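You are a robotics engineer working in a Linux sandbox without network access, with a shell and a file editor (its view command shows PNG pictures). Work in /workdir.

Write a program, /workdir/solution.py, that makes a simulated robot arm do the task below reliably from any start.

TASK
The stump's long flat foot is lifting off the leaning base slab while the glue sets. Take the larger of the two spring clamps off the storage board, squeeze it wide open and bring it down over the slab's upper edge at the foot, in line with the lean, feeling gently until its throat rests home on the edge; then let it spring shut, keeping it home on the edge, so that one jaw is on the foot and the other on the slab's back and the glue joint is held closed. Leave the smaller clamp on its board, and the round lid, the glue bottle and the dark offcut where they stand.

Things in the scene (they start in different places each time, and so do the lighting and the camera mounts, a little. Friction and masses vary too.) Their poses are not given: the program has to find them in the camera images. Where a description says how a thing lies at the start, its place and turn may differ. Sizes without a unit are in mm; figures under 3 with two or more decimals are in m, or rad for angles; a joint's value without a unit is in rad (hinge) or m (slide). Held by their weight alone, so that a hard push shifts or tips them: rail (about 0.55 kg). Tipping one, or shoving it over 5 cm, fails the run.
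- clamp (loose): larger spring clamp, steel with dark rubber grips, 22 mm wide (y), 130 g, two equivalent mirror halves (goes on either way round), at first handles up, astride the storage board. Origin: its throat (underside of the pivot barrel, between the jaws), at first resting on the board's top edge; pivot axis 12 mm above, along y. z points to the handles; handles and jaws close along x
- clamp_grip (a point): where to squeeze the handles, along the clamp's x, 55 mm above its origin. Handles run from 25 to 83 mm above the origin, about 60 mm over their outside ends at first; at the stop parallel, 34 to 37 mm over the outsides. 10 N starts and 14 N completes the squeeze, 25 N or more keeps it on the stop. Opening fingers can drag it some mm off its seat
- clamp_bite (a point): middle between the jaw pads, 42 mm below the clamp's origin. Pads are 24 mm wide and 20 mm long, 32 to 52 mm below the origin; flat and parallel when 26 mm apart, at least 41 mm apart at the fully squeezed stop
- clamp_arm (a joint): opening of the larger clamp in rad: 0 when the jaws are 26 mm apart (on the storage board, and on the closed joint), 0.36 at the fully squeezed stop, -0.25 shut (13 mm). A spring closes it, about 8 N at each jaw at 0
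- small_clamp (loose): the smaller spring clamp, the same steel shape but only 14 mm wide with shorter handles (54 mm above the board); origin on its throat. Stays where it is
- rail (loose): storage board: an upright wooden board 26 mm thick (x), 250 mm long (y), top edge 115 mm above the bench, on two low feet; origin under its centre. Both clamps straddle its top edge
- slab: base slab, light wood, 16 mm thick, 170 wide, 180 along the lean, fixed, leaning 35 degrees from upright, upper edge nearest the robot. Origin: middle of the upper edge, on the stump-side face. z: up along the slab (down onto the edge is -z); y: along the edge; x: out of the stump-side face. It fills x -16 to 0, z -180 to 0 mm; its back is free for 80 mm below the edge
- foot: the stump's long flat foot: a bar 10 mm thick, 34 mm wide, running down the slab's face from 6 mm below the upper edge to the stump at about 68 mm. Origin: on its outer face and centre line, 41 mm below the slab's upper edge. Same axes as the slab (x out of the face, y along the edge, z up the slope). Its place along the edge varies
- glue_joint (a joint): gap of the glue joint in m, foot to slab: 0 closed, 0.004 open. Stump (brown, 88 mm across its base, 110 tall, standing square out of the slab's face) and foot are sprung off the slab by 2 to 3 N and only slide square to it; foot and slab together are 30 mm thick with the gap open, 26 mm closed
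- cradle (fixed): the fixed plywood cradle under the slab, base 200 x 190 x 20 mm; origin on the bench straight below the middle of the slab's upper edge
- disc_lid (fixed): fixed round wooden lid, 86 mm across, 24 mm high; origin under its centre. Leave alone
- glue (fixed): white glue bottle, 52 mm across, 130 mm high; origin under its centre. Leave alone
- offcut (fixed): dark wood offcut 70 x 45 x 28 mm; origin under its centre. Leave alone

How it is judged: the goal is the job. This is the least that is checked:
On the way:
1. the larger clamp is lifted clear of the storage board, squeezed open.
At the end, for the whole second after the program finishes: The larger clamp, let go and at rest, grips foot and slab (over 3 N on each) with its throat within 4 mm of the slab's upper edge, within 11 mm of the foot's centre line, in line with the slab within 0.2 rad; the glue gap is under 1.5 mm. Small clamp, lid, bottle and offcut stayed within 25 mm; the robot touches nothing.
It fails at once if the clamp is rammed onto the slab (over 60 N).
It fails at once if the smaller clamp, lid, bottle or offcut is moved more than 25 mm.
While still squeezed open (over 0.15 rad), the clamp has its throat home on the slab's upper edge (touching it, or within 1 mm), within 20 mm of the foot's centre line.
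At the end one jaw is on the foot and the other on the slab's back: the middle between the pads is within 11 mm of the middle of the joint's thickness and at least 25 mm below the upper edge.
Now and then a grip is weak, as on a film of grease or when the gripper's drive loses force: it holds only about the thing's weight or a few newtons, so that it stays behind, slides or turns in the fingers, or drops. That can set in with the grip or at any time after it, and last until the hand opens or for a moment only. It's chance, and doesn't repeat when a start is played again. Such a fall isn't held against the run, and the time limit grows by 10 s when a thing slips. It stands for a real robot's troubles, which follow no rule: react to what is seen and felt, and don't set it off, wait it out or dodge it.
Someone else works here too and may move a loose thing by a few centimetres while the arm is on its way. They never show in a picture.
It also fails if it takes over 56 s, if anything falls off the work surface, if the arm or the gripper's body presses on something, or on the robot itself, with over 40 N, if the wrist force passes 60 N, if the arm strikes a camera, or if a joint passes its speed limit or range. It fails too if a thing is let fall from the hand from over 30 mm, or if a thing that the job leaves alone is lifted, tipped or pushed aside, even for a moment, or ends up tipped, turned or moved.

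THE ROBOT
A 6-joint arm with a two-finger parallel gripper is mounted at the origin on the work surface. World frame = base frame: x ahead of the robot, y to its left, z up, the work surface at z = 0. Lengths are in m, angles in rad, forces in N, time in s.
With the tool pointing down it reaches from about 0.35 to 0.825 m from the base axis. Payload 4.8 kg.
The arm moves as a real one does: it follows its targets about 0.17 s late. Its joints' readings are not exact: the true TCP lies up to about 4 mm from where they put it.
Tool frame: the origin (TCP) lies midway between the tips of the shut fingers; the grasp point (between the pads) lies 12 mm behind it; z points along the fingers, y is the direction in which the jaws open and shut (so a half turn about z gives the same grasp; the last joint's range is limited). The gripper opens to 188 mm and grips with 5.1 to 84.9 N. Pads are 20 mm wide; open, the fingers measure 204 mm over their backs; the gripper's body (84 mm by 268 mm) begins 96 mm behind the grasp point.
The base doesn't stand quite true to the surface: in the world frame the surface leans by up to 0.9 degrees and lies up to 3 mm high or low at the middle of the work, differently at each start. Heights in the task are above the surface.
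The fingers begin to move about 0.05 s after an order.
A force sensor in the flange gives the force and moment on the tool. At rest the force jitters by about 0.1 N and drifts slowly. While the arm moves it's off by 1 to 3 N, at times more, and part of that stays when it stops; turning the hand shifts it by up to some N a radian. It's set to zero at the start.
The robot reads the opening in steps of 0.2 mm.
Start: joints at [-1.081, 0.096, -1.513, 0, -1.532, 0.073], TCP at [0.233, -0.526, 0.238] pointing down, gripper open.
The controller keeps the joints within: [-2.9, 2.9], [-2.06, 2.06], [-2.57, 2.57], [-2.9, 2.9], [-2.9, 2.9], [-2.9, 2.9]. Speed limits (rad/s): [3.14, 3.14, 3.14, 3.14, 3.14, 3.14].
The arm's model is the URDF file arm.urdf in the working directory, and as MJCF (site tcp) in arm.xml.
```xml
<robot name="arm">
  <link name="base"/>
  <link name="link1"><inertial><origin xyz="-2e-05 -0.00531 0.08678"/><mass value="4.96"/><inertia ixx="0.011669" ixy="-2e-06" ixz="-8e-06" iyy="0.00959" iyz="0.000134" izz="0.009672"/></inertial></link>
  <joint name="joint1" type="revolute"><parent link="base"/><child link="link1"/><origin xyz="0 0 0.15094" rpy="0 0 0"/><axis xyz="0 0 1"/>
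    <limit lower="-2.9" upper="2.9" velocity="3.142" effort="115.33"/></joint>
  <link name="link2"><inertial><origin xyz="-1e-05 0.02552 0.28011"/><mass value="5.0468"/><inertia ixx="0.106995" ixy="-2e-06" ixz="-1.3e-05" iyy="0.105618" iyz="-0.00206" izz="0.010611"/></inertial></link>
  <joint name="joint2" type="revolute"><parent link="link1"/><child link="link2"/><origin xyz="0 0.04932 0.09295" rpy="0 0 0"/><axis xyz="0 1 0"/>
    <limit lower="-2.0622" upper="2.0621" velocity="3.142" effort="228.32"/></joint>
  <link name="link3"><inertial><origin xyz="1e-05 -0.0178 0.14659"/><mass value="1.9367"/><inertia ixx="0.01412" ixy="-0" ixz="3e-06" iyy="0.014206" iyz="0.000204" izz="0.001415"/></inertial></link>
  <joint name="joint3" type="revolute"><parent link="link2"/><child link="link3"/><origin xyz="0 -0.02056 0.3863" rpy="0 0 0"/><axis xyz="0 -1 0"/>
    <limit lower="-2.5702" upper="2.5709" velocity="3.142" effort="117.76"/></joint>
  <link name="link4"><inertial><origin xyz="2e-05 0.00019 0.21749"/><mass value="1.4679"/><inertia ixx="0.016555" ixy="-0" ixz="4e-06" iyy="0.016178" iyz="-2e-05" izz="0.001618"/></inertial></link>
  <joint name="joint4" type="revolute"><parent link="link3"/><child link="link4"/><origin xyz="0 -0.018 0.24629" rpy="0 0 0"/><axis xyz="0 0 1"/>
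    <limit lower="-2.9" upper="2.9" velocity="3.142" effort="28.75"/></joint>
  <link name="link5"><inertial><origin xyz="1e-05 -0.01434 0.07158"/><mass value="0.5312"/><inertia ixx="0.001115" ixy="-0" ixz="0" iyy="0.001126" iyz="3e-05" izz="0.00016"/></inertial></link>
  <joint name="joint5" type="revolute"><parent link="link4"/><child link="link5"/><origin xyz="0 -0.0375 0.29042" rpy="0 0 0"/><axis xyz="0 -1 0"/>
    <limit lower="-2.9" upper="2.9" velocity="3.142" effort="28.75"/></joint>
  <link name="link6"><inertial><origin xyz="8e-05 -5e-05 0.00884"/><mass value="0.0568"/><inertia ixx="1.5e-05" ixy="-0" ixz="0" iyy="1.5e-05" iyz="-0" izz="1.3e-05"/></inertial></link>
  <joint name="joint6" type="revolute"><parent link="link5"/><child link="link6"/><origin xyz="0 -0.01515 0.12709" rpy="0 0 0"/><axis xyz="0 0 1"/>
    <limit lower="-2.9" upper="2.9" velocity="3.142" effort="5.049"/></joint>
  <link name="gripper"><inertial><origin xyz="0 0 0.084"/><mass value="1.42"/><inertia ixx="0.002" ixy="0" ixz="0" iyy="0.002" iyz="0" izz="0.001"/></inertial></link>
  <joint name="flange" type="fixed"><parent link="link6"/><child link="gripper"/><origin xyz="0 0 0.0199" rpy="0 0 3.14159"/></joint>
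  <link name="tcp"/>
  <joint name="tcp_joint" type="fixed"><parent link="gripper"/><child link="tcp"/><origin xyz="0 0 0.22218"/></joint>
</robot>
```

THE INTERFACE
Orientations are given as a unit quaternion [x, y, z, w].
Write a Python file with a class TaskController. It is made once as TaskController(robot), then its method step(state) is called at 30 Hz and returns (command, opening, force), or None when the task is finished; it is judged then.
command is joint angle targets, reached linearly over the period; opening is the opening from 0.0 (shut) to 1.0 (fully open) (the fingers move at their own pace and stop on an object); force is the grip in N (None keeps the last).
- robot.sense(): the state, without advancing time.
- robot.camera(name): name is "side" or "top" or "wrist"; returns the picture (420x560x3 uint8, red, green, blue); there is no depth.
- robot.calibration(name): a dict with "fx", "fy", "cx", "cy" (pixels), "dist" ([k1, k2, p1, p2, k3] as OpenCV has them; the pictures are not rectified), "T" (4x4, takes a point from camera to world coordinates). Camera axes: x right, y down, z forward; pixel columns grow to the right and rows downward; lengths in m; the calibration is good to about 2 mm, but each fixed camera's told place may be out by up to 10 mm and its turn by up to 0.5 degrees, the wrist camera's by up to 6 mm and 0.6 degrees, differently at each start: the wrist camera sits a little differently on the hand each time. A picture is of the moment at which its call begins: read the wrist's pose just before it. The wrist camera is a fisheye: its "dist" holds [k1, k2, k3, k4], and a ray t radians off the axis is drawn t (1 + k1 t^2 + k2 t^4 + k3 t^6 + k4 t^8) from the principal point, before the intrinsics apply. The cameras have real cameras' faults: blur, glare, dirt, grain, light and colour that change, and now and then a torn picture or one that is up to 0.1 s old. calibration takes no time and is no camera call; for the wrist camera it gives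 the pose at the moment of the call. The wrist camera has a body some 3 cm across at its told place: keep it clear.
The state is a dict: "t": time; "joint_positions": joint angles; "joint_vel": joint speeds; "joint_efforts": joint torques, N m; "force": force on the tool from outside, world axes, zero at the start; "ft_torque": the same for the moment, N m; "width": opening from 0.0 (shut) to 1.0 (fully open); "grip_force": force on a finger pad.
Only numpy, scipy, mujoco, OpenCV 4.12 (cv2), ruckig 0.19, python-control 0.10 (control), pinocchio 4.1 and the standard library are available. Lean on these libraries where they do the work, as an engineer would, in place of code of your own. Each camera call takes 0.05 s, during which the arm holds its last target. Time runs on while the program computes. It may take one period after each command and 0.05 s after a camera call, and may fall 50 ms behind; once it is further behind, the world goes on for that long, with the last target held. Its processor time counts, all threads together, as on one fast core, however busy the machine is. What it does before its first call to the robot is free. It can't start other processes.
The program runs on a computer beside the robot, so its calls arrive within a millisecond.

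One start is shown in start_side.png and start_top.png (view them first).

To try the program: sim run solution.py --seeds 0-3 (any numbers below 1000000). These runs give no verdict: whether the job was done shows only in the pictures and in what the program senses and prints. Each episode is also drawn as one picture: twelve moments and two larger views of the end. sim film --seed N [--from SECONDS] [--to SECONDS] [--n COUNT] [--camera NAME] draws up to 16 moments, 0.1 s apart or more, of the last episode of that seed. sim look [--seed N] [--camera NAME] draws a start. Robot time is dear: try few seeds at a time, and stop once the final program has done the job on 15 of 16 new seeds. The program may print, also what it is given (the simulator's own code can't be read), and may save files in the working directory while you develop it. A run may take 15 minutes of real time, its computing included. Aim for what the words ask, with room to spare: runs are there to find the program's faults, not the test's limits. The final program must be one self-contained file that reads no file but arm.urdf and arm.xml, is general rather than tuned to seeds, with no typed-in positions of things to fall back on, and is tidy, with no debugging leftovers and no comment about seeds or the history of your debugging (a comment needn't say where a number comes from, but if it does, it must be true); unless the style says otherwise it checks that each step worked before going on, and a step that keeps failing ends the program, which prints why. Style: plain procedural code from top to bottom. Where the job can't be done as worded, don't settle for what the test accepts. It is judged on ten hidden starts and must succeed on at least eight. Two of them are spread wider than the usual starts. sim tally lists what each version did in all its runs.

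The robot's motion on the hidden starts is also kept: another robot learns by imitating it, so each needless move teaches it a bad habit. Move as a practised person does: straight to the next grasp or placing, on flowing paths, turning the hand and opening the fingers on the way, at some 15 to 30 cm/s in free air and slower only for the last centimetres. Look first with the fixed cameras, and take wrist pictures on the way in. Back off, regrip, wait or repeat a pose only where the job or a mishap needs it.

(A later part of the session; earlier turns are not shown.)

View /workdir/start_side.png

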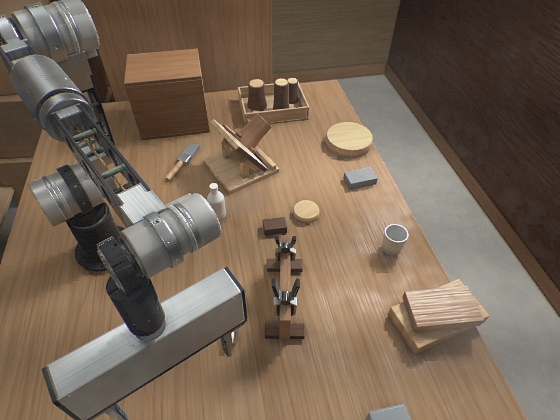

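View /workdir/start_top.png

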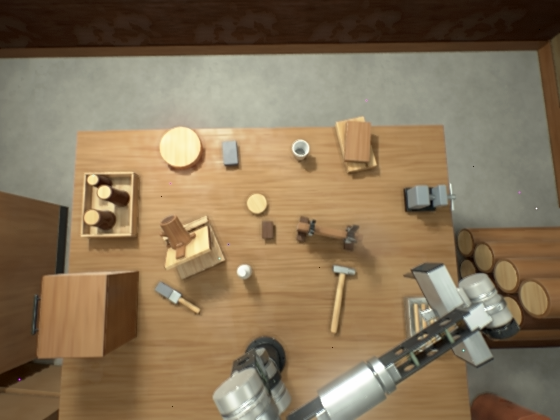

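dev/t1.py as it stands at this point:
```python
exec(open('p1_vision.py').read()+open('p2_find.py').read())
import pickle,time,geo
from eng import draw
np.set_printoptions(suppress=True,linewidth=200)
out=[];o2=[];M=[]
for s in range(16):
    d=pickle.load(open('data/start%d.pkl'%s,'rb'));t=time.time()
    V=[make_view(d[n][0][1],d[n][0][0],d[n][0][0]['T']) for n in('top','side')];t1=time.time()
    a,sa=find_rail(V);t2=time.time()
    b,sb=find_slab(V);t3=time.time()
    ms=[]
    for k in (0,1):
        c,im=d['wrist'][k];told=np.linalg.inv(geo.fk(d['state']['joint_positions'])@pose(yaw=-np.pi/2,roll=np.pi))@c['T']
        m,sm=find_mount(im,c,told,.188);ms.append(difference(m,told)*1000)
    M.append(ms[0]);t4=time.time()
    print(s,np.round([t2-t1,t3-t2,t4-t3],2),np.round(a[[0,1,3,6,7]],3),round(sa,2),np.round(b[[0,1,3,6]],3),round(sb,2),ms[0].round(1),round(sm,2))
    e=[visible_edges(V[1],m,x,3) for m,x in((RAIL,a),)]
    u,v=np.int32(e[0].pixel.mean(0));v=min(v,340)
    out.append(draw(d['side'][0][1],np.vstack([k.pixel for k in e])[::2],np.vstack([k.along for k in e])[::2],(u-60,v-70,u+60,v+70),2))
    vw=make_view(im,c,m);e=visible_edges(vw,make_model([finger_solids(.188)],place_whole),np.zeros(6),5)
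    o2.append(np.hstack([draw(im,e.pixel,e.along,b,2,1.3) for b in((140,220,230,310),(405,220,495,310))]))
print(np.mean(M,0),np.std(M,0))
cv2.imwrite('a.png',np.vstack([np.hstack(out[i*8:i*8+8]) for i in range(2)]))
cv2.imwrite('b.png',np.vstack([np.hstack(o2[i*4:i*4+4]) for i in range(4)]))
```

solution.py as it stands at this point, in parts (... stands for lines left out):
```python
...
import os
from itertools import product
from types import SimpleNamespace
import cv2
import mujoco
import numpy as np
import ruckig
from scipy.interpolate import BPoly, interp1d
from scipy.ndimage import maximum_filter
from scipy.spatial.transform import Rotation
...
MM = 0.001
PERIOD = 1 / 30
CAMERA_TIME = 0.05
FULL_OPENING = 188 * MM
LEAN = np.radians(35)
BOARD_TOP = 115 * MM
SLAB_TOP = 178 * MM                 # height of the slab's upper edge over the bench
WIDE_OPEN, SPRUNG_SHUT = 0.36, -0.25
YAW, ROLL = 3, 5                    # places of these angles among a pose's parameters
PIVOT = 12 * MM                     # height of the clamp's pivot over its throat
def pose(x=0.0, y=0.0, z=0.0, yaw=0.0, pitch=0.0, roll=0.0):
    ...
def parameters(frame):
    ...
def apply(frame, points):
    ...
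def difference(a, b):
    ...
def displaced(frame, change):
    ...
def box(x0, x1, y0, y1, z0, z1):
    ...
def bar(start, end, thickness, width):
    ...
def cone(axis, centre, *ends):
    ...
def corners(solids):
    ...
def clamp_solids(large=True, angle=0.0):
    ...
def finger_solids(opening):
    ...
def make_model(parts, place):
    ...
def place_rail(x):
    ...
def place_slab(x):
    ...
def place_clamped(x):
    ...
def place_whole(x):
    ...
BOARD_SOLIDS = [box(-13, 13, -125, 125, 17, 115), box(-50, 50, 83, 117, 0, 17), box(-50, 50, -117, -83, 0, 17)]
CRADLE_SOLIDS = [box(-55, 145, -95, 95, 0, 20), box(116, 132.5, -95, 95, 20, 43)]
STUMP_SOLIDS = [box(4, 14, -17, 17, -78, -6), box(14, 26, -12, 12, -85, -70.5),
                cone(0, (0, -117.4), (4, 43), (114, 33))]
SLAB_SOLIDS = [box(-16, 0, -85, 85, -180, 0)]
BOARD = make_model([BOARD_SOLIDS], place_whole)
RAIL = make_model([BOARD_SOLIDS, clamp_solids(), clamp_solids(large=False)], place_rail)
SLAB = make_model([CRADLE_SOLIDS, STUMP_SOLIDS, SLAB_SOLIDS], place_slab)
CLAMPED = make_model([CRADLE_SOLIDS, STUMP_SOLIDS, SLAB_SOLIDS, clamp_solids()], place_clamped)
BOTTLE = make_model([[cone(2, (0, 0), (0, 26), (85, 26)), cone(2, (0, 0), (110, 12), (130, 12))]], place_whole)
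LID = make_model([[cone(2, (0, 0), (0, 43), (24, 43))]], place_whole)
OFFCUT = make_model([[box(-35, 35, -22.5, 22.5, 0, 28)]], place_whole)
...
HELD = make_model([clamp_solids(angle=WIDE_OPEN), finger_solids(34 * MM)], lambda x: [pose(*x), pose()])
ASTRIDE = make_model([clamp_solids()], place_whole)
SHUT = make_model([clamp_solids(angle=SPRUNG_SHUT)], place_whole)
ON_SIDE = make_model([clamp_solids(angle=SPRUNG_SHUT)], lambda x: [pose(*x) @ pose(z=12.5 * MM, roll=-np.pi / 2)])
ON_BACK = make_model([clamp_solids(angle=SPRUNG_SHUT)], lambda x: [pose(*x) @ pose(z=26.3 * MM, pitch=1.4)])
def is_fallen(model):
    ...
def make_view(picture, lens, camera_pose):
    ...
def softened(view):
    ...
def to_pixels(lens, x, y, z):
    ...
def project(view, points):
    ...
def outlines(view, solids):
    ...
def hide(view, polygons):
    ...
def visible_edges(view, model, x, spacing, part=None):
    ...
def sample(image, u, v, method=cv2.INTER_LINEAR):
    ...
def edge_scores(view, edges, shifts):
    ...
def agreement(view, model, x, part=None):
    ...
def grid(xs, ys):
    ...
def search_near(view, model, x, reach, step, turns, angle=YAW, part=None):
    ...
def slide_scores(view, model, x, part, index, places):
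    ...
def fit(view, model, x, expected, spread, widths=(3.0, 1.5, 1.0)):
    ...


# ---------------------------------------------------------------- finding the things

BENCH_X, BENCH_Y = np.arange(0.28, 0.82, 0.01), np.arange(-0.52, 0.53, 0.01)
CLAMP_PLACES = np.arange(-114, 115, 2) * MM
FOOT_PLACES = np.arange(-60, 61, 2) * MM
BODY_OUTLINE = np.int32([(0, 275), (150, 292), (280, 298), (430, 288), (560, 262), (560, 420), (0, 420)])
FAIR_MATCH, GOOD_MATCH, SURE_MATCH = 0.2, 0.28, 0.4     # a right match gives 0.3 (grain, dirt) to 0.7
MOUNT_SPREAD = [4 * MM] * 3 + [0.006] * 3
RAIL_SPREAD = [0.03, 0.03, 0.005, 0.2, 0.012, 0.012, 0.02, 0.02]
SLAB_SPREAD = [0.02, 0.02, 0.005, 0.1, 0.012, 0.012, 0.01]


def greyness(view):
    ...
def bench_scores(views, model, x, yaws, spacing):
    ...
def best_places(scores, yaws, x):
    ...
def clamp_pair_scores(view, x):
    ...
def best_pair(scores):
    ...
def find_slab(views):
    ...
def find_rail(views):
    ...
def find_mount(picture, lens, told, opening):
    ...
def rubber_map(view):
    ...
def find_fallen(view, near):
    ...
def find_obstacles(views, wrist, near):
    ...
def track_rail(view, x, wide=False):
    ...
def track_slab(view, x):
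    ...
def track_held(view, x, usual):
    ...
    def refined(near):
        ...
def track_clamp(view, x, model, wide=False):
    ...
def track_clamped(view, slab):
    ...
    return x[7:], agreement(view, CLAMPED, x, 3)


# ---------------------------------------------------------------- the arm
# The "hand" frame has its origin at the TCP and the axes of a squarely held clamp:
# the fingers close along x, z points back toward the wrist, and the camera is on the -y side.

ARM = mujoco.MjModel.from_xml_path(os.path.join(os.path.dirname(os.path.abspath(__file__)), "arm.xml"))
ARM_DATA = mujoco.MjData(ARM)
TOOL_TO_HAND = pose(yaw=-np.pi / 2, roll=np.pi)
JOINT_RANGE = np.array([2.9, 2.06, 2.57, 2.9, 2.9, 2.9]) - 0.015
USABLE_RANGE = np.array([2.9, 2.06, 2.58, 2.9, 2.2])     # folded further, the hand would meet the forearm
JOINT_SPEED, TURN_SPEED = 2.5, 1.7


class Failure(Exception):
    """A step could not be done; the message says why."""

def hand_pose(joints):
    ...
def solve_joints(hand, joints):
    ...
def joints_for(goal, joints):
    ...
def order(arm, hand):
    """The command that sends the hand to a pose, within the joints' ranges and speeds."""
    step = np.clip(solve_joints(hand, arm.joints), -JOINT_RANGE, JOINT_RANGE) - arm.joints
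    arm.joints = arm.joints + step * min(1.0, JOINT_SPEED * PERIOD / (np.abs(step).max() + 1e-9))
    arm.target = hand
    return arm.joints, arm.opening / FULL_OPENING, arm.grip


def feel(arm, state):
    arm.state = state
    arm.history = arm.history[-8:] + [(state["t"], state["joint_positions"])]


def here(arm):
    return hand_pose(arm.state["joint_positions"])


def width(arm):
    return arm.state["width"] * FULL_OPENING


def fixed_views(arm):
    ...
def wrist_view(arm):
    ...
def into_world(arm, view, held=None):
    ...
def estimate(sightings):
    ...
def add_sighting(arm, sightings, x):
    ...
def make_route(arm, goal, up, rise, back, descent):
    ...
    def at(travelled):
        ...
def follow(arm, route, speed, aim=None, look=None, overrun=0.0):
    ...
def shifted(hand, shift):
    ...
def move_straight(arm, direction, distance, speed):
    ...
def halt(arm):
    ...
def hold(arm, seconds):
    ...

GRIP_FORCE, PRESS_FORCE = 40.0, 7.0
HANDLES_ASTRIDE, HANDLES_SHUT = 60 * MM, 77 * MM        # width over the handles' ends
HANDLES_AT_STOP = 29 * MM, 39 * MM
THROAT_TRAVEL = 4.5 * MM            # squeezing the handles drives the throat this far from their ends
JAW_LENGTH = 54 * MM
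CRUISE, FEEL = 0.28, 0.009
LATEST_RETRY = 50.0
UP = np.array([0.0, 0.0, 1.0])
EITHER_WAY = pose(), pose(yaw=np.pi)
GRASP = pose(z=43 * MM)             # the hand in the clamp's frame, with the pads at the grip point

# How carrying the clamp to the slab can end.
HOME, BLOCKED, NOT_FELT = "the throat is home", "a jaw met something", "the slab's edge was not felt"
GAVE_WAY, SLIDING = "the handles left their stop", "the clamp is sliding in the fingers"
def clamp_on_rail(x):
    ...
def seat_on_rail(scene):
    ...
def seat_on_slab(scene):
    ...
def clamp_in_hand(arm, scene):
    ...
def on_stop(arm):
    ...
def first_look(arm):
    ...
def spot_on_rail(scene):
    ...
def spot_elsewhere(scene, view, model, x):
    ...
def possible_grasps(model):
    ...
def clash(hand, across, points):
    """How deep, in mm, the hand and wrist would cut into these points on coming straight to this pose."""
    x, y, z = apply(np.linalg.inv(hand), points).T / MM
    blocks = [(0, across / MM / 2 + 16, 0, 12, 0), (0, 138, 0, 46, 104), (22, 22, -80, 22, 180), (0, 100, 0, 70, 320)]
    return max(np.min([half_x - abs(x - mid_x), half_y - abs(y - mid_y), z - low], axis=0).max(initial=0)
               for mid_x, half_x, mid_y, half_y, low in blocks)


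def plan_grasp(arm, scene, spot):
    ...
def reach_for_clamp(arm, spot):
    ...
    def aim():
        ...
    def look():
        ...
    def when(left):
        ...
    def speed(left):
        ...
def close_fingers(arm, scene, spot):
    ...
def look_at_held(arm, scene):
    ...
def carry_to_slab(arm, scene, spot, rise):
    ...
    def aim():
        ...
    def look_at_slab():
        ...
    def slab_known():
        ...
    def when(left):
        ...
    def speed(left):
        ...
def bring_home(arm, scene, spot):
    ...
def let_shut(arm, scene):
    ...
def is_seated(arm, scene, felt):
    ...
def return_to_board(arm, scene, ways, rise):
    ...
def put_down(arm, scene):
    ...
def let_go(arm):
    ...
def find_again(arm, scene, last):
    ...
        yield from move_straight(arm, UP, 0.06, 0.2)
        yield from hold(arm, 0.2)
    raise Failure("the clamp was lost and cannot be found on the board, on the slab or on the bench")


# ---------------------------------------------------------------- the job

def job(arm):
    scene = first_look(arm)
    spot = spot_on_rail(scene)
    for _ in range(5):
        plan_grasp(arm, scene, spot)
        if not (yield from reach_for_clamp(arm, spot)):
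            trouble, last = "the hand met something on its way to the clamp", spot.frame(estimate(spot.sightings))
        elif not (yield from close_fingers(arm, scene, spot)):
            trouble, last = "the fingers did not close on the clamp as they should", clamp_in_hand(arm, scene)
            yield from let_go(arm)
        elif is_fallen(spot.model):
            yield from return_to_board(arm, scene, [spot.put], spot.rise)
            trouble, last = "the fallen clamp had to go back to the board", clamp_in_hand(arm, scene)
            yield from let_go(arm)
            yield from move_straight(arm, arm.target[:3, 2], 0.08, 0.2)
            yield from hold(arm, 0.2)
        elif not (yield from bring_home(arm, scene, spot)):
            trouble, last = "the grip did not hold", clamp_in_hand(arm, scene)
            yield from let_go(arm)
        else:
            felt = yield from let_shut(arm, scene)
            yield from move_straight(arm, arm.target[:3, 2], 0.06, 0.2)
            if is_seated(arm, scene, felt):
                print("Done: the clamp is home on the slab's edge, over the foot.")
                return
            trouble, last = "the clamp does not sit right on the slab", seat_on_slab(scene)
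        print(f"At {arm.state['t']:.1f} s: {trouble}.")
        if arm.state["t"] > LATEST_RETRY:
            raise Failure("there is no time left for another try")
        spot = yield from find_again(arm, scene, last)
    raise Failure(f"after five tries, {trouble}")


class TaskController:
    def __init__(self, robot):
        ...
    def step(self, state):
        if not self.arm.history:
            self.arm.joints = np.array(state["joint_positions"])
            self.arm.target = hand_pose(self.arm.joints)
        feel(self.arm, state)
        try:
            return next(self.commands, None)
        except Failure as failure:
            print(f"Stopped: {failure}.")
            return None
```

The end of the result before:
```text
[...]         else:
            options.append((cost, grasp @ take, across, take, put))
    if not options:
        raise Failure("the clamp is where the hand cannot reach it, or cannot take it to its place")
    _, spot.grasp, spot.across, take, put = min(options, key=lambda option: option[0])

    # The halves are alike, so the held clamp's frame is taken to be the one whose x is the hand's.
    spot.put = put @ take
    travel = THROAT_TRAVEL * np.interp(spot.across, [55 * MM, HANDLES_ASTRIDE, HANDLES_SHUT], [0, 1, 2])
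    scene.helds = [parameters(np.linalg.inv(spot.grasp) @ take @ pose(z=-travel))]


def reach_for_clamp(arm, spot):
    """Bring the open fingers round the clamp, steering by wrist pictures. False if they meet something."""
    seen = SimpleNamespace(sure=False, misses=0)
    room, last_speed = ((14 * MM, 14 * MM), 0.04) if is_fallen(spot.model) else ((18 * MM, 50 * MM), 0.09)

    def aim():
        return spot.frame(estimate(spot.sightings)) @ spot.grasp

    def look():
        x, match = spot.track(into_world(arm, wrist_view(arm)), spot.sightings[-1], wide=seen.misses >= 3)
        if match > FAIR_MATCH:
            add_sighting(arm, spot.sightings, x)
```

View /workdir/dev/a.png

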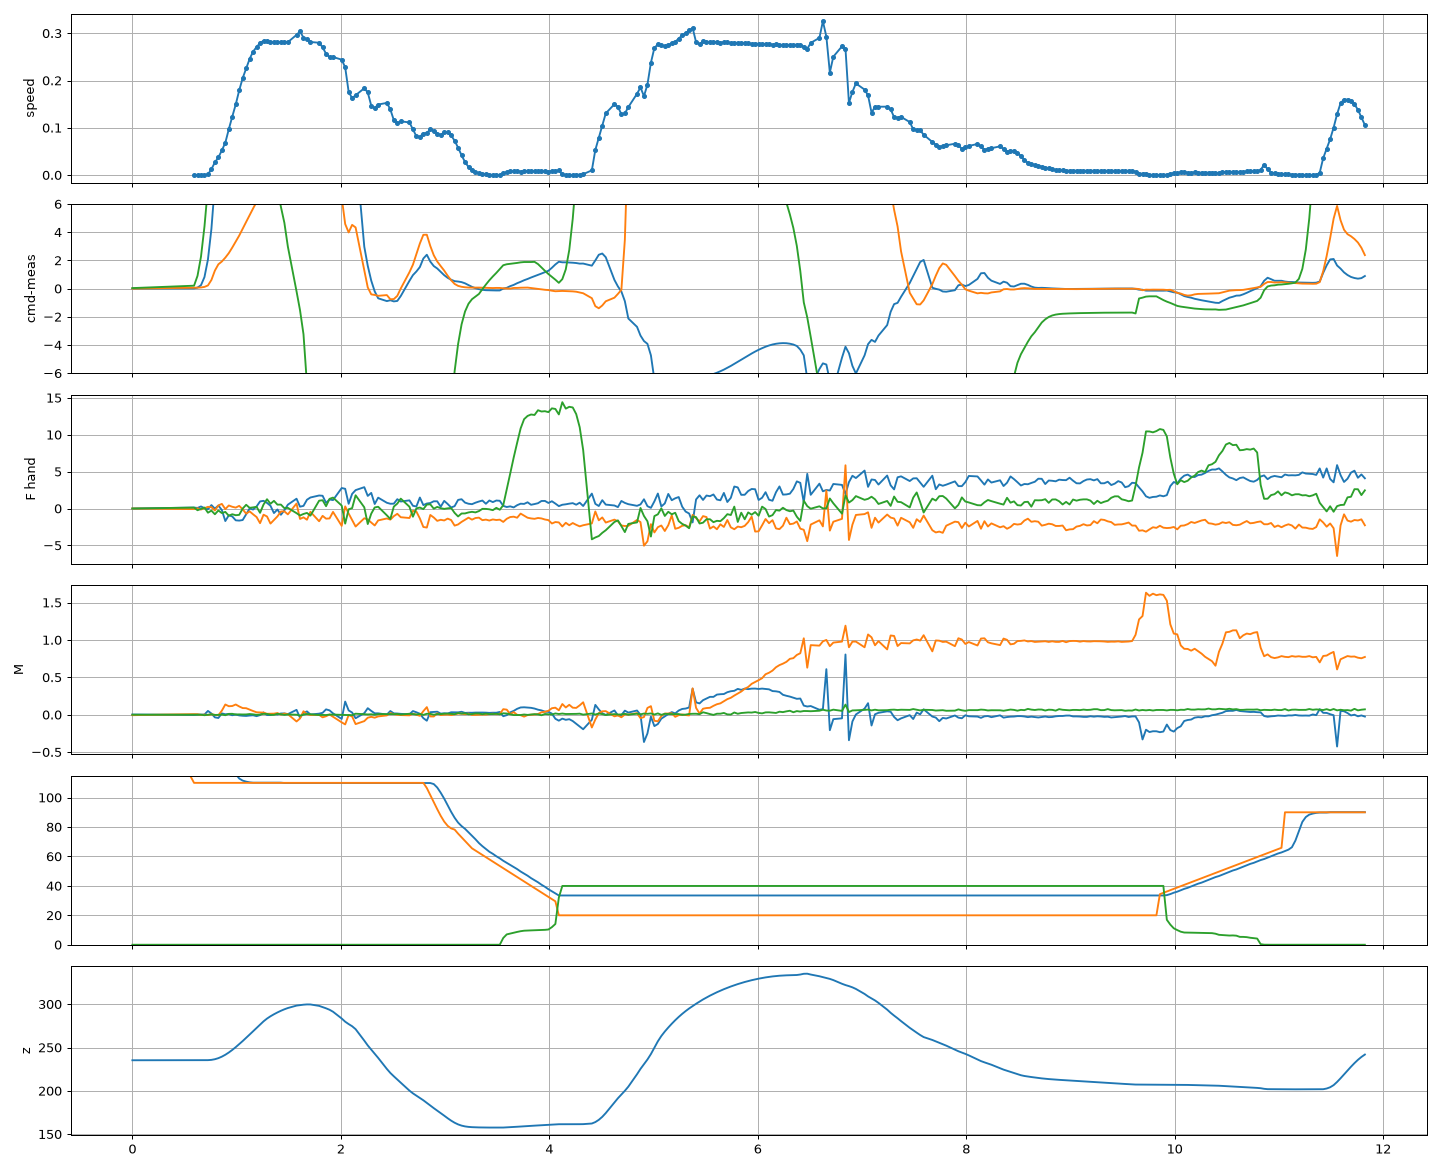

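```bash
cd /workdir/dev; export OMP_NUM_THREADS=1; python3 - <<'E'
s=open('p3_arm.py').read()
s=s.replace('''ARM = mujoco.MjModel.from_xml_path(os.path.join(os.path.dirname(os.path.abspath(__file__)), "arm.xml"))''','''ARM_FILE = "arm.xml" if os.path.exists("arm.xml") else os.path.join(os.path.dirname(__file__), "arm.xml")
ARM = mujoco.MjModel.from_xml_path(ARM_FILE)''')
s=s.replace("# folded further, the hand would meet the forearm","# joint 5: folded further, the hand nears the forearm")
s=s.replace("def feel(arm, state):","def note_state(arm, state):").replace("    feel(arm,","    note_state(arm,")
s=s.replace('''def here(arm):
''','''def here(arm):
    """Where the hand is, as opposed to `arm.target`, where it was last sent."""
''')
open('p3_arm.py','w').write(s)
s=open('p4_job.py').read()
s=s.replace("        feel(self.arm","        note_state(self.arm")
s=s.replace("    blocks = [(0, across","    # Fingers, body, camera and wrist: middle and half width along x and y, and where each begins along z.\n    blocks = [(0, across")
s=s.replace("LATEST_RETRY = 50.0","LATEST_RETRY = 50.0                 # no new try is begun after this time")
s=s.replace('''def job(arm):
''','''def job(arm):
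    """Look, take the clamp, squeeze it, bring it home, let it shut and check; after a mishap, start anew."""
''')
open('p4_job.py','w').write(s)
s=open('p2_find.py').read()
s=s.replace("a right match gives 0.3 (grain, dirt) to 0.7","a right match gives about 0.3 (grain, dirt) to 0.7")
s=s.replace("BODY_OUTLINE =","# The part of the wrist picture that the gripper's body fills.\nBODY_OUTLINE =")
open('p2_find.py','w').write(s)
E
cat p1_vision.py p2_find.py p3_arm.py p4_job.py > ../solution.py
cat > t7.py <<'E'
import sys;sys.path.insert(0,'/workdir');from solution import *
rng=np.random.default_rng(1);q0=np.array([-1.081,0.096,-1.513,0,-1.532,0.073]);res=[];fails=[]
for it in range(250):
    sg=rng.choice([-1,1])
    rail=np.array([rng.uniform(.37,.70),sg*rng.uniform(.05,.38),0,rng.uniform(-1.1,1.1),0,0,.07,-.07]);rail[6:]*=rng.choice([-1,1])
    slab=np.array([rng.uniform(.36,.68),-sg*rng.uniform(.08,.37),0,rng.uniform(-.7,.7),0,0,rng.uniform(-.03,.03)])
    if np.hypot(*slab[:2])<.41 or np.linalg.norm(rail[:2]-slab[:2])<.28 or np.hypot(*clamp_on_rail(rail)[:2,3])>.82:continue
    arm=SimpleNamespace(joints=q0.copy(),target=hand_pose(q0),opening=.1,grip=40,state={'t':0});scene=SimpleNamespace(rails=[rail],slabs=[slab]);spot=spot_on_rail(scene)
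    try:plan_grasp(arm,scene,spot)
    except Failure:fails.append((rail[[0,1,3]],slab[[0,1,3]]));continue
    g1=clamp_on_rail(rail)@spot.grasp;g2=seat_on_slab(scene)@spot.put@np.linalg.inv(pose(*scene.helds[0]));err=0;clr=9;turn=np.linalg.norm(difference(g2,g1)[3:]);mq=0
    pts=np.vstack([np.linspace(*m.corners(y)[m.edges.T],25).reshape(-1,3) for m,y in((RAIL,np.r_[rail[:6],rail[7],rail[7]]),(SLAB,slab))])
    for g,rise,sp in((g1,0,lambda l:np.interp(l,[.04,.2],[.09,.28])),(g2,.06,lambda l:np.interp(l,[.006,.018,.07,.2],[.009,.055,.065,.28]))):
        r=make_route(arm,g,UP,rise,g[:3,2],.07);cur=[g]
        def pic():cur[0]=displaced(g,rng.normal(size=6)*[.001,.001,.001,.003,.003,.003]*rng.choice([0,1e-6,1]));arm.state['t']+=.05
        for c,left in follow(arm,r,sp,lambda:cur[0],lambda l:pic if .03<l<.25 else None):
            arm.state['t']+=PERIOD;H=hand_pose(c[0]);err=max(err,np.linalg.norm(difference(H,arm.target)[:3]));mq=max(mq,abs(c[0][5]))
            if rise and left>.075 and r.length-left>.075:clr=min(clr,np.linalg.norm(pts[:,None]-apply(H,np.array([(.027,0,-.098),(-.027,0,-.098)])),axis=2).min())
            assert arm.state['t']<30
    res.append((err,clr,turn,arm.state['t'],mq))
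res=np.array(res);np.set_printoptions(precision=3,suppress=True);print(len(res),fails);print(np.percentile(res,[0,5,50,95,100],axis=0))
E
python3 t7.py; python3 -m pyflakes ../solution.py 2>&1 | head -3; awk 'length>120' ../solution.py; wc -l ../solution.py; sed -n '/finding the things/,/the arm$/p' ../solution.py; sed -n '/^def reach_for/,$p' ../solution.py | sed -n '18,150p'
```

```text
211 []
[[ 0.     0.001  0.611  7.017  0.246]
 [ 0.     0.009  0.615  7.483  0.608]
 [ 0.     0.026  0.819  8.433  1.676]
 [ 0.     0.027  2.291 10.167  2.548]
 [ 0.005  0.029  2.855 10.867  2.682]]
1177 ../solution.py
# ---------------------------------------------------------------- finding the things

BENCH_X, BENCH_Y = np.arange(0.28, 0.82, 0.01), np.arange(-0.52, 0.53, 0.01)
CLAMP_PLACES = np.arange(-114, 115, 2) * MM
FOOT_PLACES = np.arange(-60, 61, 2) * MM
# The part of the wrist picture that the gripper's body fills.
BODY_OUTLINE = np.int32([(0, 275), (150, 292), (280, 298), (430, 288), (560, 262), (560, 420), (0, 420)])
FAIR_MATCH, GOOD_MATCH, SURE_MATCH = 0.2, 0.28, 0.4     # a right match gives about 0.3 (grain, dirt) to 0.7
MOUNT_SPREAD = [4 * MM] * 3 + [0.006] * 3
RAIL_SPREAD = [0.03, 0.03, 0.005, 0.2, 0.012, 0.012, 0.02, 0.02]
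SLAB_SPREAD = [0.02, 0.02, 0.005, 0.1, 0.012, 0.012, 0.01]


def greyness(view):
    """How much each pixel's surroundings look like the clamps' dark grey among the wood, 0 to 1."""
    light, red, green = cv2.split(cv2.GaussianBlur(view.colour, (0, 0), 1.0))
    grey = -(red + green) / (light + 0.3) * np.clip(1.6 - light, 0, 1)
    return cv2.dilate(np.clip(4 * (grey - cv2.blur(grey, (21, 21))), 0, 1), np.ones((5, 5)))


def bench_scores(views, model, x, yaws, spacing):
    """Edge agreement for every yaw and every place on the bench, summed over the views."""
    middle = np.array([BENCH_X.mean(), BENCH_Y.mean(), 0.0])
    shifts = grid(BENCH_X, BENCH_Y) - middle
    scores = np.zeros((len(yaws), len(BENCH_X), len(BENCH_Y)))
    for number, view in enumerate(views):
        soft = softened(view)
        for k, yaw in enumerate(yaws):
            edges = visible_edges(view, model, np.r_[middle, yaw, x[4:]], spacing)
            layer = edge_scores(soft, edges, shifts).reshape(len(BENCH_X), -1)
            scores[k] += maximum_filter(layer, 3) if number else layer      # the cameras disagree a little
    return scores


def best_places(scores, yaws, x):
    """Parameters of the few best separate peaks that come near the highest one."""
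    peaks = np.argwhere((scores == maximum_filter(scores, 5)) & (scores > 0.75 * scores.max()))
    peaks = peaks[np.argsort(-scores[tuple(peaks.T)])[:3]]
    return [np.r_[BENCH_X[i], BENCH_Y[j], 0.0, yaws[k], x[4:]] for k, i, j in peaks]


def clamp_pair_scores(view, x):
    """Agreement for every place of the larger (rows) and the smaller clamp (columns) on the board."""
    large = slide_scores(view, RAIL, x, 1, 6, CLAMP_PLACES)
    small = slide_scores(view, RAIL, x, 2, 7, CLAMP_PLACES)
    return large[:, None] + small - (np.abs(CLAMP_PLACES[:, None] - CLAMP_PLACES) < 35 * MM)


def best_pair(scores):
    return CLAMP_PLACES[list(np.unravel_index(scores.argmax(), scores.shape))]


def find_slab(views):
    """The slab's parameters from the fixed cameras, and their agreement with the pictures."""
    yaws, found = np.radians(np.arange(-80, 81, 8)), []
    for x in best_places(bench_scores(views, SLAB, np.zeros(7), yaws, 12), yaws, np.zeros(7)):
        fits = []
        for view in views:
            near = search_near(view, SLAB, x, 20 * MM, 4 * MM, (-0.05, 0, 0.05))
            near[6] = FOOT_PLACES[slide_scores(view, SLAB, near, 1, 6, FOOT_PLACES).argmax()]
            fits.append(fit(view, SLAB, near, near, [0.01, 0.01, 0, 0.05, 0, 0, 0.01], (1.5, 1.0)))
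        found.append((np.mean(fits, 0), np.mean([agreement(v, SLAB, f) for v, f in zip(views, fits)])))
    return max(found, key=lambda item: item[1])


def find_rail(views):
    """The board's and its clamps' parameters from the fixed cameras, and their agreement."""
    yaws, found = np.radians(np.arange(-90, 90, 7.5)), []
    scores = bench_scores(views, BOARD, np.zeros(6), yaws, 8)
    pivots = grid(BENCH_X, BENCH_Y) + (0, 0, BOARD_TOP + PIVOT)
    grey = np.sqrt(np.prod([sample(greyness(v), *project(v, pivots).T.reshape(2, len(BENCH_X), -1))
                            for v in views], 0))
    for k, yaw in enumerate(yaws):                      # a clamp is expected on each half of the board
        halves = [np.max([np.roll(grey, (round(d * np.sin(yaw)), round(-d * np.cos(yaw))), (0, 1))
                          for d in side * np.arange(2, 12)], 0) for side in (1, -1)]
        scores[k] += 0.7 * np.sqrt(halves[0] * halves[1])
    for x in best_places(scores, yaws, np.r_[np.zeros(6), 0.06, -0.06]):
        fits = [np.r_[search_near(view, BOARD, x[:6], 20 * MM, 4 * MM, (-0.1, -0.05, 0, 0.05, 0.1)), x[6:]]
                for view in views]
        pair = best_pair(sum(maximum_filter(clamp_pair_scores(v, f), 3) for v, f in zip(views, fits)))
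        for view, near in zip(views, fits):
            near[6:8] = pair
            near[:] = fit(view, RAIL, near, near, [0.01, 0.01, 0, 0.05, 0, 0, 0.005, 0.005], (1.5, 1.0))
        found.append((np.mean(fits, 0), np.mean([agreement(v, RAIL, f) for v, f in zip(views, fits)])))
    return max(found, key=lambda item: item[1])


def find_mount(picture, lens, told, opening):
    """The wrist camera's true pose on the hand, from where it sees the fingers, and the agreement."""
    view = make_view(picture, lens, told)
    hide(view, [BODY_OUTLINE])
    about_camera = pose(*told[:3, 3])
    fingers = make_model([finger_solids(opening)], lambda x: [about_camera @ pose(*x) @ np.linalg.inv(about_camera)])
    x = np.zeros(6)
    shifts = np.vstack([grid(*[np.arange(-9, 9.1) * MM] * 2) + (0, 0, z * MM) for z in range(-6, 7, 2)])
    x[:3] = shifts[edge_scores(view, visible_edges(view, fingers, x, 3), shifts).argmax()]
    x = fit(view, fingers, x, np.zeros(6), MOUNT_SPREAD, (1.5, 1.0, 1.0))
    return np.linalg.inv(fingers.place(x)[0]) @ told, agreement(view, fingers, x)


def rubber_map(view):
    """The pixels that are dark and colourless like the clamp's grips; shadows on wood stay brown."""
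    rgb = cv2.blur(view.picture, (3, 3)).astype(np.float32) + 3
    light, usable = rgb.sum(2), view.clear > 0
    brown = (rgb[:, :, 0] - rgb[:, :, 2]) / light
    return np.float32(usable & (brown < 0.5 * np.median(brown[usable])) & (light < 0.7 * np.median(light[usable])))


def find_fallen(view, near):
    """The clamp lying on the bench around a place: its model, its parameters and the agreement."""
    rubber, found = rubber_map(view), []
    places = grid(*[np.arange(-0.28, 0.281, 0.01)] * 2) + near
    blobs = sample(cv2.GaussianBlur(rubber, (0, 0), 8), *project(view, places + (0, 0, 0.02)).T.reshape(2, 57, 57))
    blobs *= np.hypot(*places.T[:2]).reshape(57, 57) > 0.2                  # not the robot's own base
    peaks = np.flatnonzero((blobs == maximum_filter(blobs, 9)) & (blobs > 0.05))
    handles = np.linspace([(24, 0, 40), (-24, 0, 40)], [(34, 0, 70), (-34, 0, 70)], 5).reshape(-1, 3) * MM
    for peak, model in product(peaks[np.argsort(-blobs.flat[peaks])[:3]], (ON_SIDE, ON_BACK)):
        for half in np.radians(np.arange(0, 360, 10)).reshape(2, -1):      # its two ends are much alike
            x = search_near(softened(view), model, np.r_[places[peak], 0, 0, 0], 80 * MM, 5 * MM, half)
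            x, match = track_clamp(view, x, model)
            pixels = project(view, apply(model.place(x)[0], handles))
            share = sample(cv2.dilate(rubber, np.ones((5, 5))), *pixels.T[:, :, None]).mean()
            found.append((model, x, match * share * (1.0 if model is ON_SIDE else 0.85)))
    return max(found, key=lambda item: item[2], default=(None, None, 0.0))


def find_obstacles(views, wrist, near):
    """The bottle, the lid and the offcut as (model, parameters): by the wrist picture if near a place."""
    found = []
    for model, yaws in ((BOTTLE, [0.0]), (LID, [0.0]), (OFFCUT, np.radians(np.arange(0, 180, 10)))):
        x = search_near(wrist, model, np.r_[near, 0, 0, 0], 0.15, 4 * MM, yaws)
        x = fit(wrist, model, x, x, [5 * MM, 5 * MM, 0, 0.1, 0, 0], (1.5, 1.0))
        if agreement(wrist, model, x) < 0.5:
            x = best_places(bench_scores(views, model, np.zeros(6), yaws, 4), yaws, np.zeros(6))[0]
        found.append((model, x))
    return found


# The trackers refine an estimate x in a wrist picture; they return the result and its agreement.

def track_rail(view, x, wide=False):
    """For the board and its clamps. A match that does not stand out from those around it counts as none."""
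    near = search_near(view, RAIL, x, 52 * MM, 4 * MM, np.arange(-6, 7) * 0.08 if wide else (-0.1, 0, 0.1))

    # Either clamp may have been slid along the board, or the two may have been mistaken for each other.
    pairs = []
    for places, doubt in ((x[6:], 0.0), (x[:5:-1], 0.12)):
        slid = 2 * np.abs(CLAMP_PLACES - places[0])[:, None] + 6 * np.abs(CLAMP_PLACES - places[1])
        pairs.append(clamp_pair_scores(view, np.r_[near[:6], places]) - slid - doubt)
    near[6:] = best_pair(np.maximum(*pairs))
    near = fit(view, RAIL, near, np.r_[near[:2], 0, near[3], 0, 0, near[6:]], RAIL_SPREAD)

    shifts = grid(*[np.arange(-8, 9) * 4 * MM] * 2)
    scores = np.mean([edge_scores(view, visible_edges(view, RAIL, near, 4, part), shifts) for part in (0, 1)], 0)
    match, rival = scores[len(shifts) // 2], scores[np.linalg.norm(shifts, axis=1) > 9 * MM].max()
    return near, match * (match > 1.35 * rival)


def track_slab(view, x):
    near = search_near(view, SLAB, x, 30 * MM, 3 * MM, [0])
    near = fit(view, SLAB, near, np.r_[near[:2], 0, near[3], 0, 0, x[6]], SLAB_SPREAD)
    return near, agreement(view, SLAB, near)


def track_held(view, x, usual):
    """For the squeezed clamp in the hand's frame, where it can only slide along the pads and turn on them.

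    It is taken to have stayed where it was unless a slid or turned pose matches clearly better;
    turns are searched only if the agreement has fallen well below the usual one.
    """
    def refined(near):
        near = fit(view, HELD, near, near * (0, 1, 1, 0, 0, 1), [1 * MM, 5 * MM, 5 * MM, 0, 0, 0.05], (2.0, 1.0))
        return near, agreement(view, HELD, near, 0)

    stayed = refined(x)
    slid = refined(search_near(view, HELD, x, 36 * MM, 2 * MM, [0], ROLL, part=0))
    if stayed[1] > max(slid[1] - 0.04, 0.72 * usual) and abs(stayed[0][ROLL] - x[ROLL]) < 0.05:
        return stayed
    turned = refined(search_near(view, HELD, x, 50 * MM, 2 * MM, np.arange(-8, 9) * 0.1, ROLL, part=0))
    return max(stayed, slid, turned, key=lambda item: item[1] + 0.04 * (item is stayed))


def track_clamp(view, x, model, wide=False):
    """For the clamp by itself, which turns most freely about the vertical if fallen, else about its x."""
    reach, turns = (45 * MM, np.arange(-7, 8) * 0.1) if wide else (24 * MM, (-0.1, 0, 0.1))
    near = search_near(view, model, x, reach, 3 * MM, turns, YAW if is_fallen(model) else ROLL)
    turning = [0.1, 0.1, 0.04] if is_fallen(model) else [0.02, 0.02, 0.1]
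    near = fit(view, model, near, near, [5 * MM] * 3 + turning, (2.0, 1.5, 1.0))
    return near, agreement(view, model, near)


def track_clamped(view, slab):
    """For the released clamp on the slab; the result is its pose relative to the proper seat."""
    x = np.r_[search_near(view, SLAB, slab, 12 * MM, 3 * MM, [0]), np.zeros(6)]
    spread = [5 * MM] * 3 + [0.02, 0.01, 0.01, 2 * MM, 3 * MM, 8 * MM, 8 * MM, 0.05, 0.05, 0.1]
    x = fit(view, CLAMPED, x, x, spread, (3.0, 2.0, 1.5, 1.0))
    return x[7:], agreement(view, CLAMPED, x, 3)


# ---------------------------------------------------------------- the arm
        return look if left < 0.25 and (left > 0.035 or not seen.sure) else None

    def speed(left):
        """The fingers go down beside the clamp only once the pictures show them in line."""
        return np.interp(left, [0.04, 0.2], [last_speed, CRUISE]) * (seen.sure or left > 0.065)

    route = make_route(arm, aim(), UP, 0.0, aim()[:3, 2], spot.descent)
    deadline, forces = arm.state["t"] + route.length / min(route.pace, 0.2) + 6, []
    for command, left in follow(arm, route, speed, aim, when):
        arm.opening = spot.across + np.interp(left, [0, 0.02], room)
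        yield command
        forces.append(arm.state["force"])
        if left < 0.09 and np.linalg.norm(forces[-1] - np.median(forces[-24:], 0)) > 10:
            halt(arm)
            yield from move_straight(arm, arm.target[:3, 2], 0.06, 0.15)
            return False
        if arm.state["t"] > deadline:
            raise Failure("the clamp cannot be seen well enough to take it")
    return True


def close_fingers(arm, scene, spot):
    """Close on the clamp. On the handles, give way as the throat is driven down and check for the stop."""
    start, axis = arm.target, (arm.target @ pose(*scene.helds[-1]))[:3, 2]
    on_handles = spot.across >= HANDLES_ASTRIDE
    expected = np.mean(HANDLES_AT_STOP) if on_handles else spot.across
    while arm.opening > expected - 25 * MM:
        arm.opening -= (2.5 if arm.opening > spot.across + 6 * MM else 1.5) * MM
        rise = np.interp(arm.opening, [38 * MM, HANDLES_ASTRIDE + 3 * MM], [THROAT_TRAVEL, 0]) * on_handles
        yield order(arm, shifted(start, axis * rise))
        if abs(width(arm) - expected) < 5 * MM and arm.state["grip_force"] > 25:
            arm.opening = expected - 14 * MM
            return True
    return False


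def look_at_held(arm, scene):
    """Take a wrist picture and note how the clamp sits in the fingers. Returns the picture."""
    view = wrist_view(arm)
    x, match = track_held(view, scene.helds[-1], scene.held_match)
    if match > FAIR_MATCH:
        scene.helds.append(x)
        scene.held_match = match
    return view


def carry_to_slab(arm, scene, spot, rise):
    """Lift the squeezed clamp, bring it over the foot and feel it down. Returns how that ended."""
    def aim():
        return seat_on_slab(scene) @ spot.put @ np.linalg.inv(pose(*estimate(scene.helds)))

    def look_at_slab():
        view = into_world(arm, look_at_held(arm, scene), scene.helds[-1])
        x, match = track_slab(view, estimate(scene.slabs))
        if match > GOOD_MATCH:
            add_sighting(arm, scene.slabs, x)

    def slab_known():
        return len(scene.slabs) > 2

    def when(left):
        if left < 0.22 and (left > 0.02 or not slab_known()):
            return look_at_slab
        return (lambda: look_at_held(arm, scene)) if 0.005 < route.length - left < rise + 0.02 else None

    def speed(left):
        leaving = np.interp(route.length - left, [0.03, 0.08], [0.12, CRUISE])
        arriving = np.interp(left, [0.006, 0.018, 0.07, 0.2], [FEEL, 0.055, 0.065, CRUISE])
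        return min(leaving, arriving) * (slab_known() or left > 0.075)

    axis = seat_on_slab(scene)[:3, 2]
    route = make_route(arm, aim(), spot.up, rise, axis, 0.07)
    deadline, forces = arm.state["t"] + route.length / min(route.pace, 0.2) + 8, []
    for command, left in follow(arm, route, speed, aim, when, overrun=12 * MM):
        yield command
        forces.append(arm.state["force"] @ axis)
        scene.unloaded = np.median(forces[-12:])
        slid = len(scene.helds) > 2 and np.linalg.norm((scene.helds[-1] - scene.helds[1])[:3]) > 8 * MM
        if not on_stop(arm):
            return GAVE_WAY
        if slid and left > 0.22:
            return SLIDING
        if left < 0.07 and forces[-1] - scene.unloaded > (3 if left < 0.01 else 6):
            return HOME if left < 0.012 else BLOCKED
        if arm.state["t"] > deadline:
            raise Failure("the slab cannot be seen well enough to put the clamp on")
    look_at_held(arm, scene)            # a slippery clamp is pushed up in the fingers with little force
    height = (np.linalg.inv(seat_on_slab(scene)) @ clamp_in_hand(arm, scene))[2, 3]
    return HOME if height < 3 * MM else NOT_FELT


def bring_home(arm, scene, spot):
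    """Get the squeezed clamp's throat onto the slab's edge. False if it has to be gripped anew."""
    clear = arm.target[:3, 3] + spot.rise * spot.up
    for _ in range(5):
        outcome = yield from carry_to_slab(arm, scene, spot, max((clear - arm.target[:3, 3]) @ spot.up, 0.01))
        if outcome == HOME:
            return True
        print(f"At {arm.state['t']:.1f} s: {outcome}.")
        seat = seat_on_slab(scene)
        if np.linalg.norm(clamp_in_hand(arm, scene)[:3, 3] - seat[:3, 3]) < 0.08:
            halt(arm)
        if outcome == BLOCKED:
            yield from move_straight(arm, seat[:3, 2], 0.03, 0.1)
        yield from hold(arm, 0.4)       # until the arm is at rest
        if (outcome == SLIDING or not on_stop(arm)) and (yield from put_down(arm, scene)):
            return False
        if on_stop(arm):
            look_at_held(arm, scene)
        scene.helds = scene.helds[-1:]
    raise Failure("the clamp could not be brought down over the slab's edge")


def let_shut(arm, scene):
    """Open the fingers slowly, following the throat down. True if it was felt on the edge throughout."""
    axis = seat_on_slab(scene)[:3, 2]
    ahead = (here(arm) - arm.target)[:3, 3] @ axis
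    start = arm.target = shifted(arm.target, axis * (ahead - 0.7 * MM))
    yield from hold(arm, 0.2)
    arm.opening, give, presses = width(arm), 0.0, []
    squeezed = min(arm.opening, HANDLES_ASTRIDE - 1 * MM)
    while arm.opening < HANDLES_ASTRIDE + 5 * MM:
        arm.opening += 0.9 * MM
        presses.append(arm.state["force"] @ axis - scene.unloaded)
        give += np.clip(presses[-1] - PRESS_FORCE, -PRESS_FORCE, 30) * 0.25 * MM * PERIOD
        sink = np.interp(arm.opening, [squeezed, HANDLES_ASTRIDE], [0, THROAT_TRAVEL])
        yield order(arm, shifted(start, axis * (give - sink)))
    arm.opening = 90 * MM
    yield from hold(arm, 0.1)
    return len(presses) > 25 and min(presses[:25]) > 2


def is_seated(arm, scene, felt):
```

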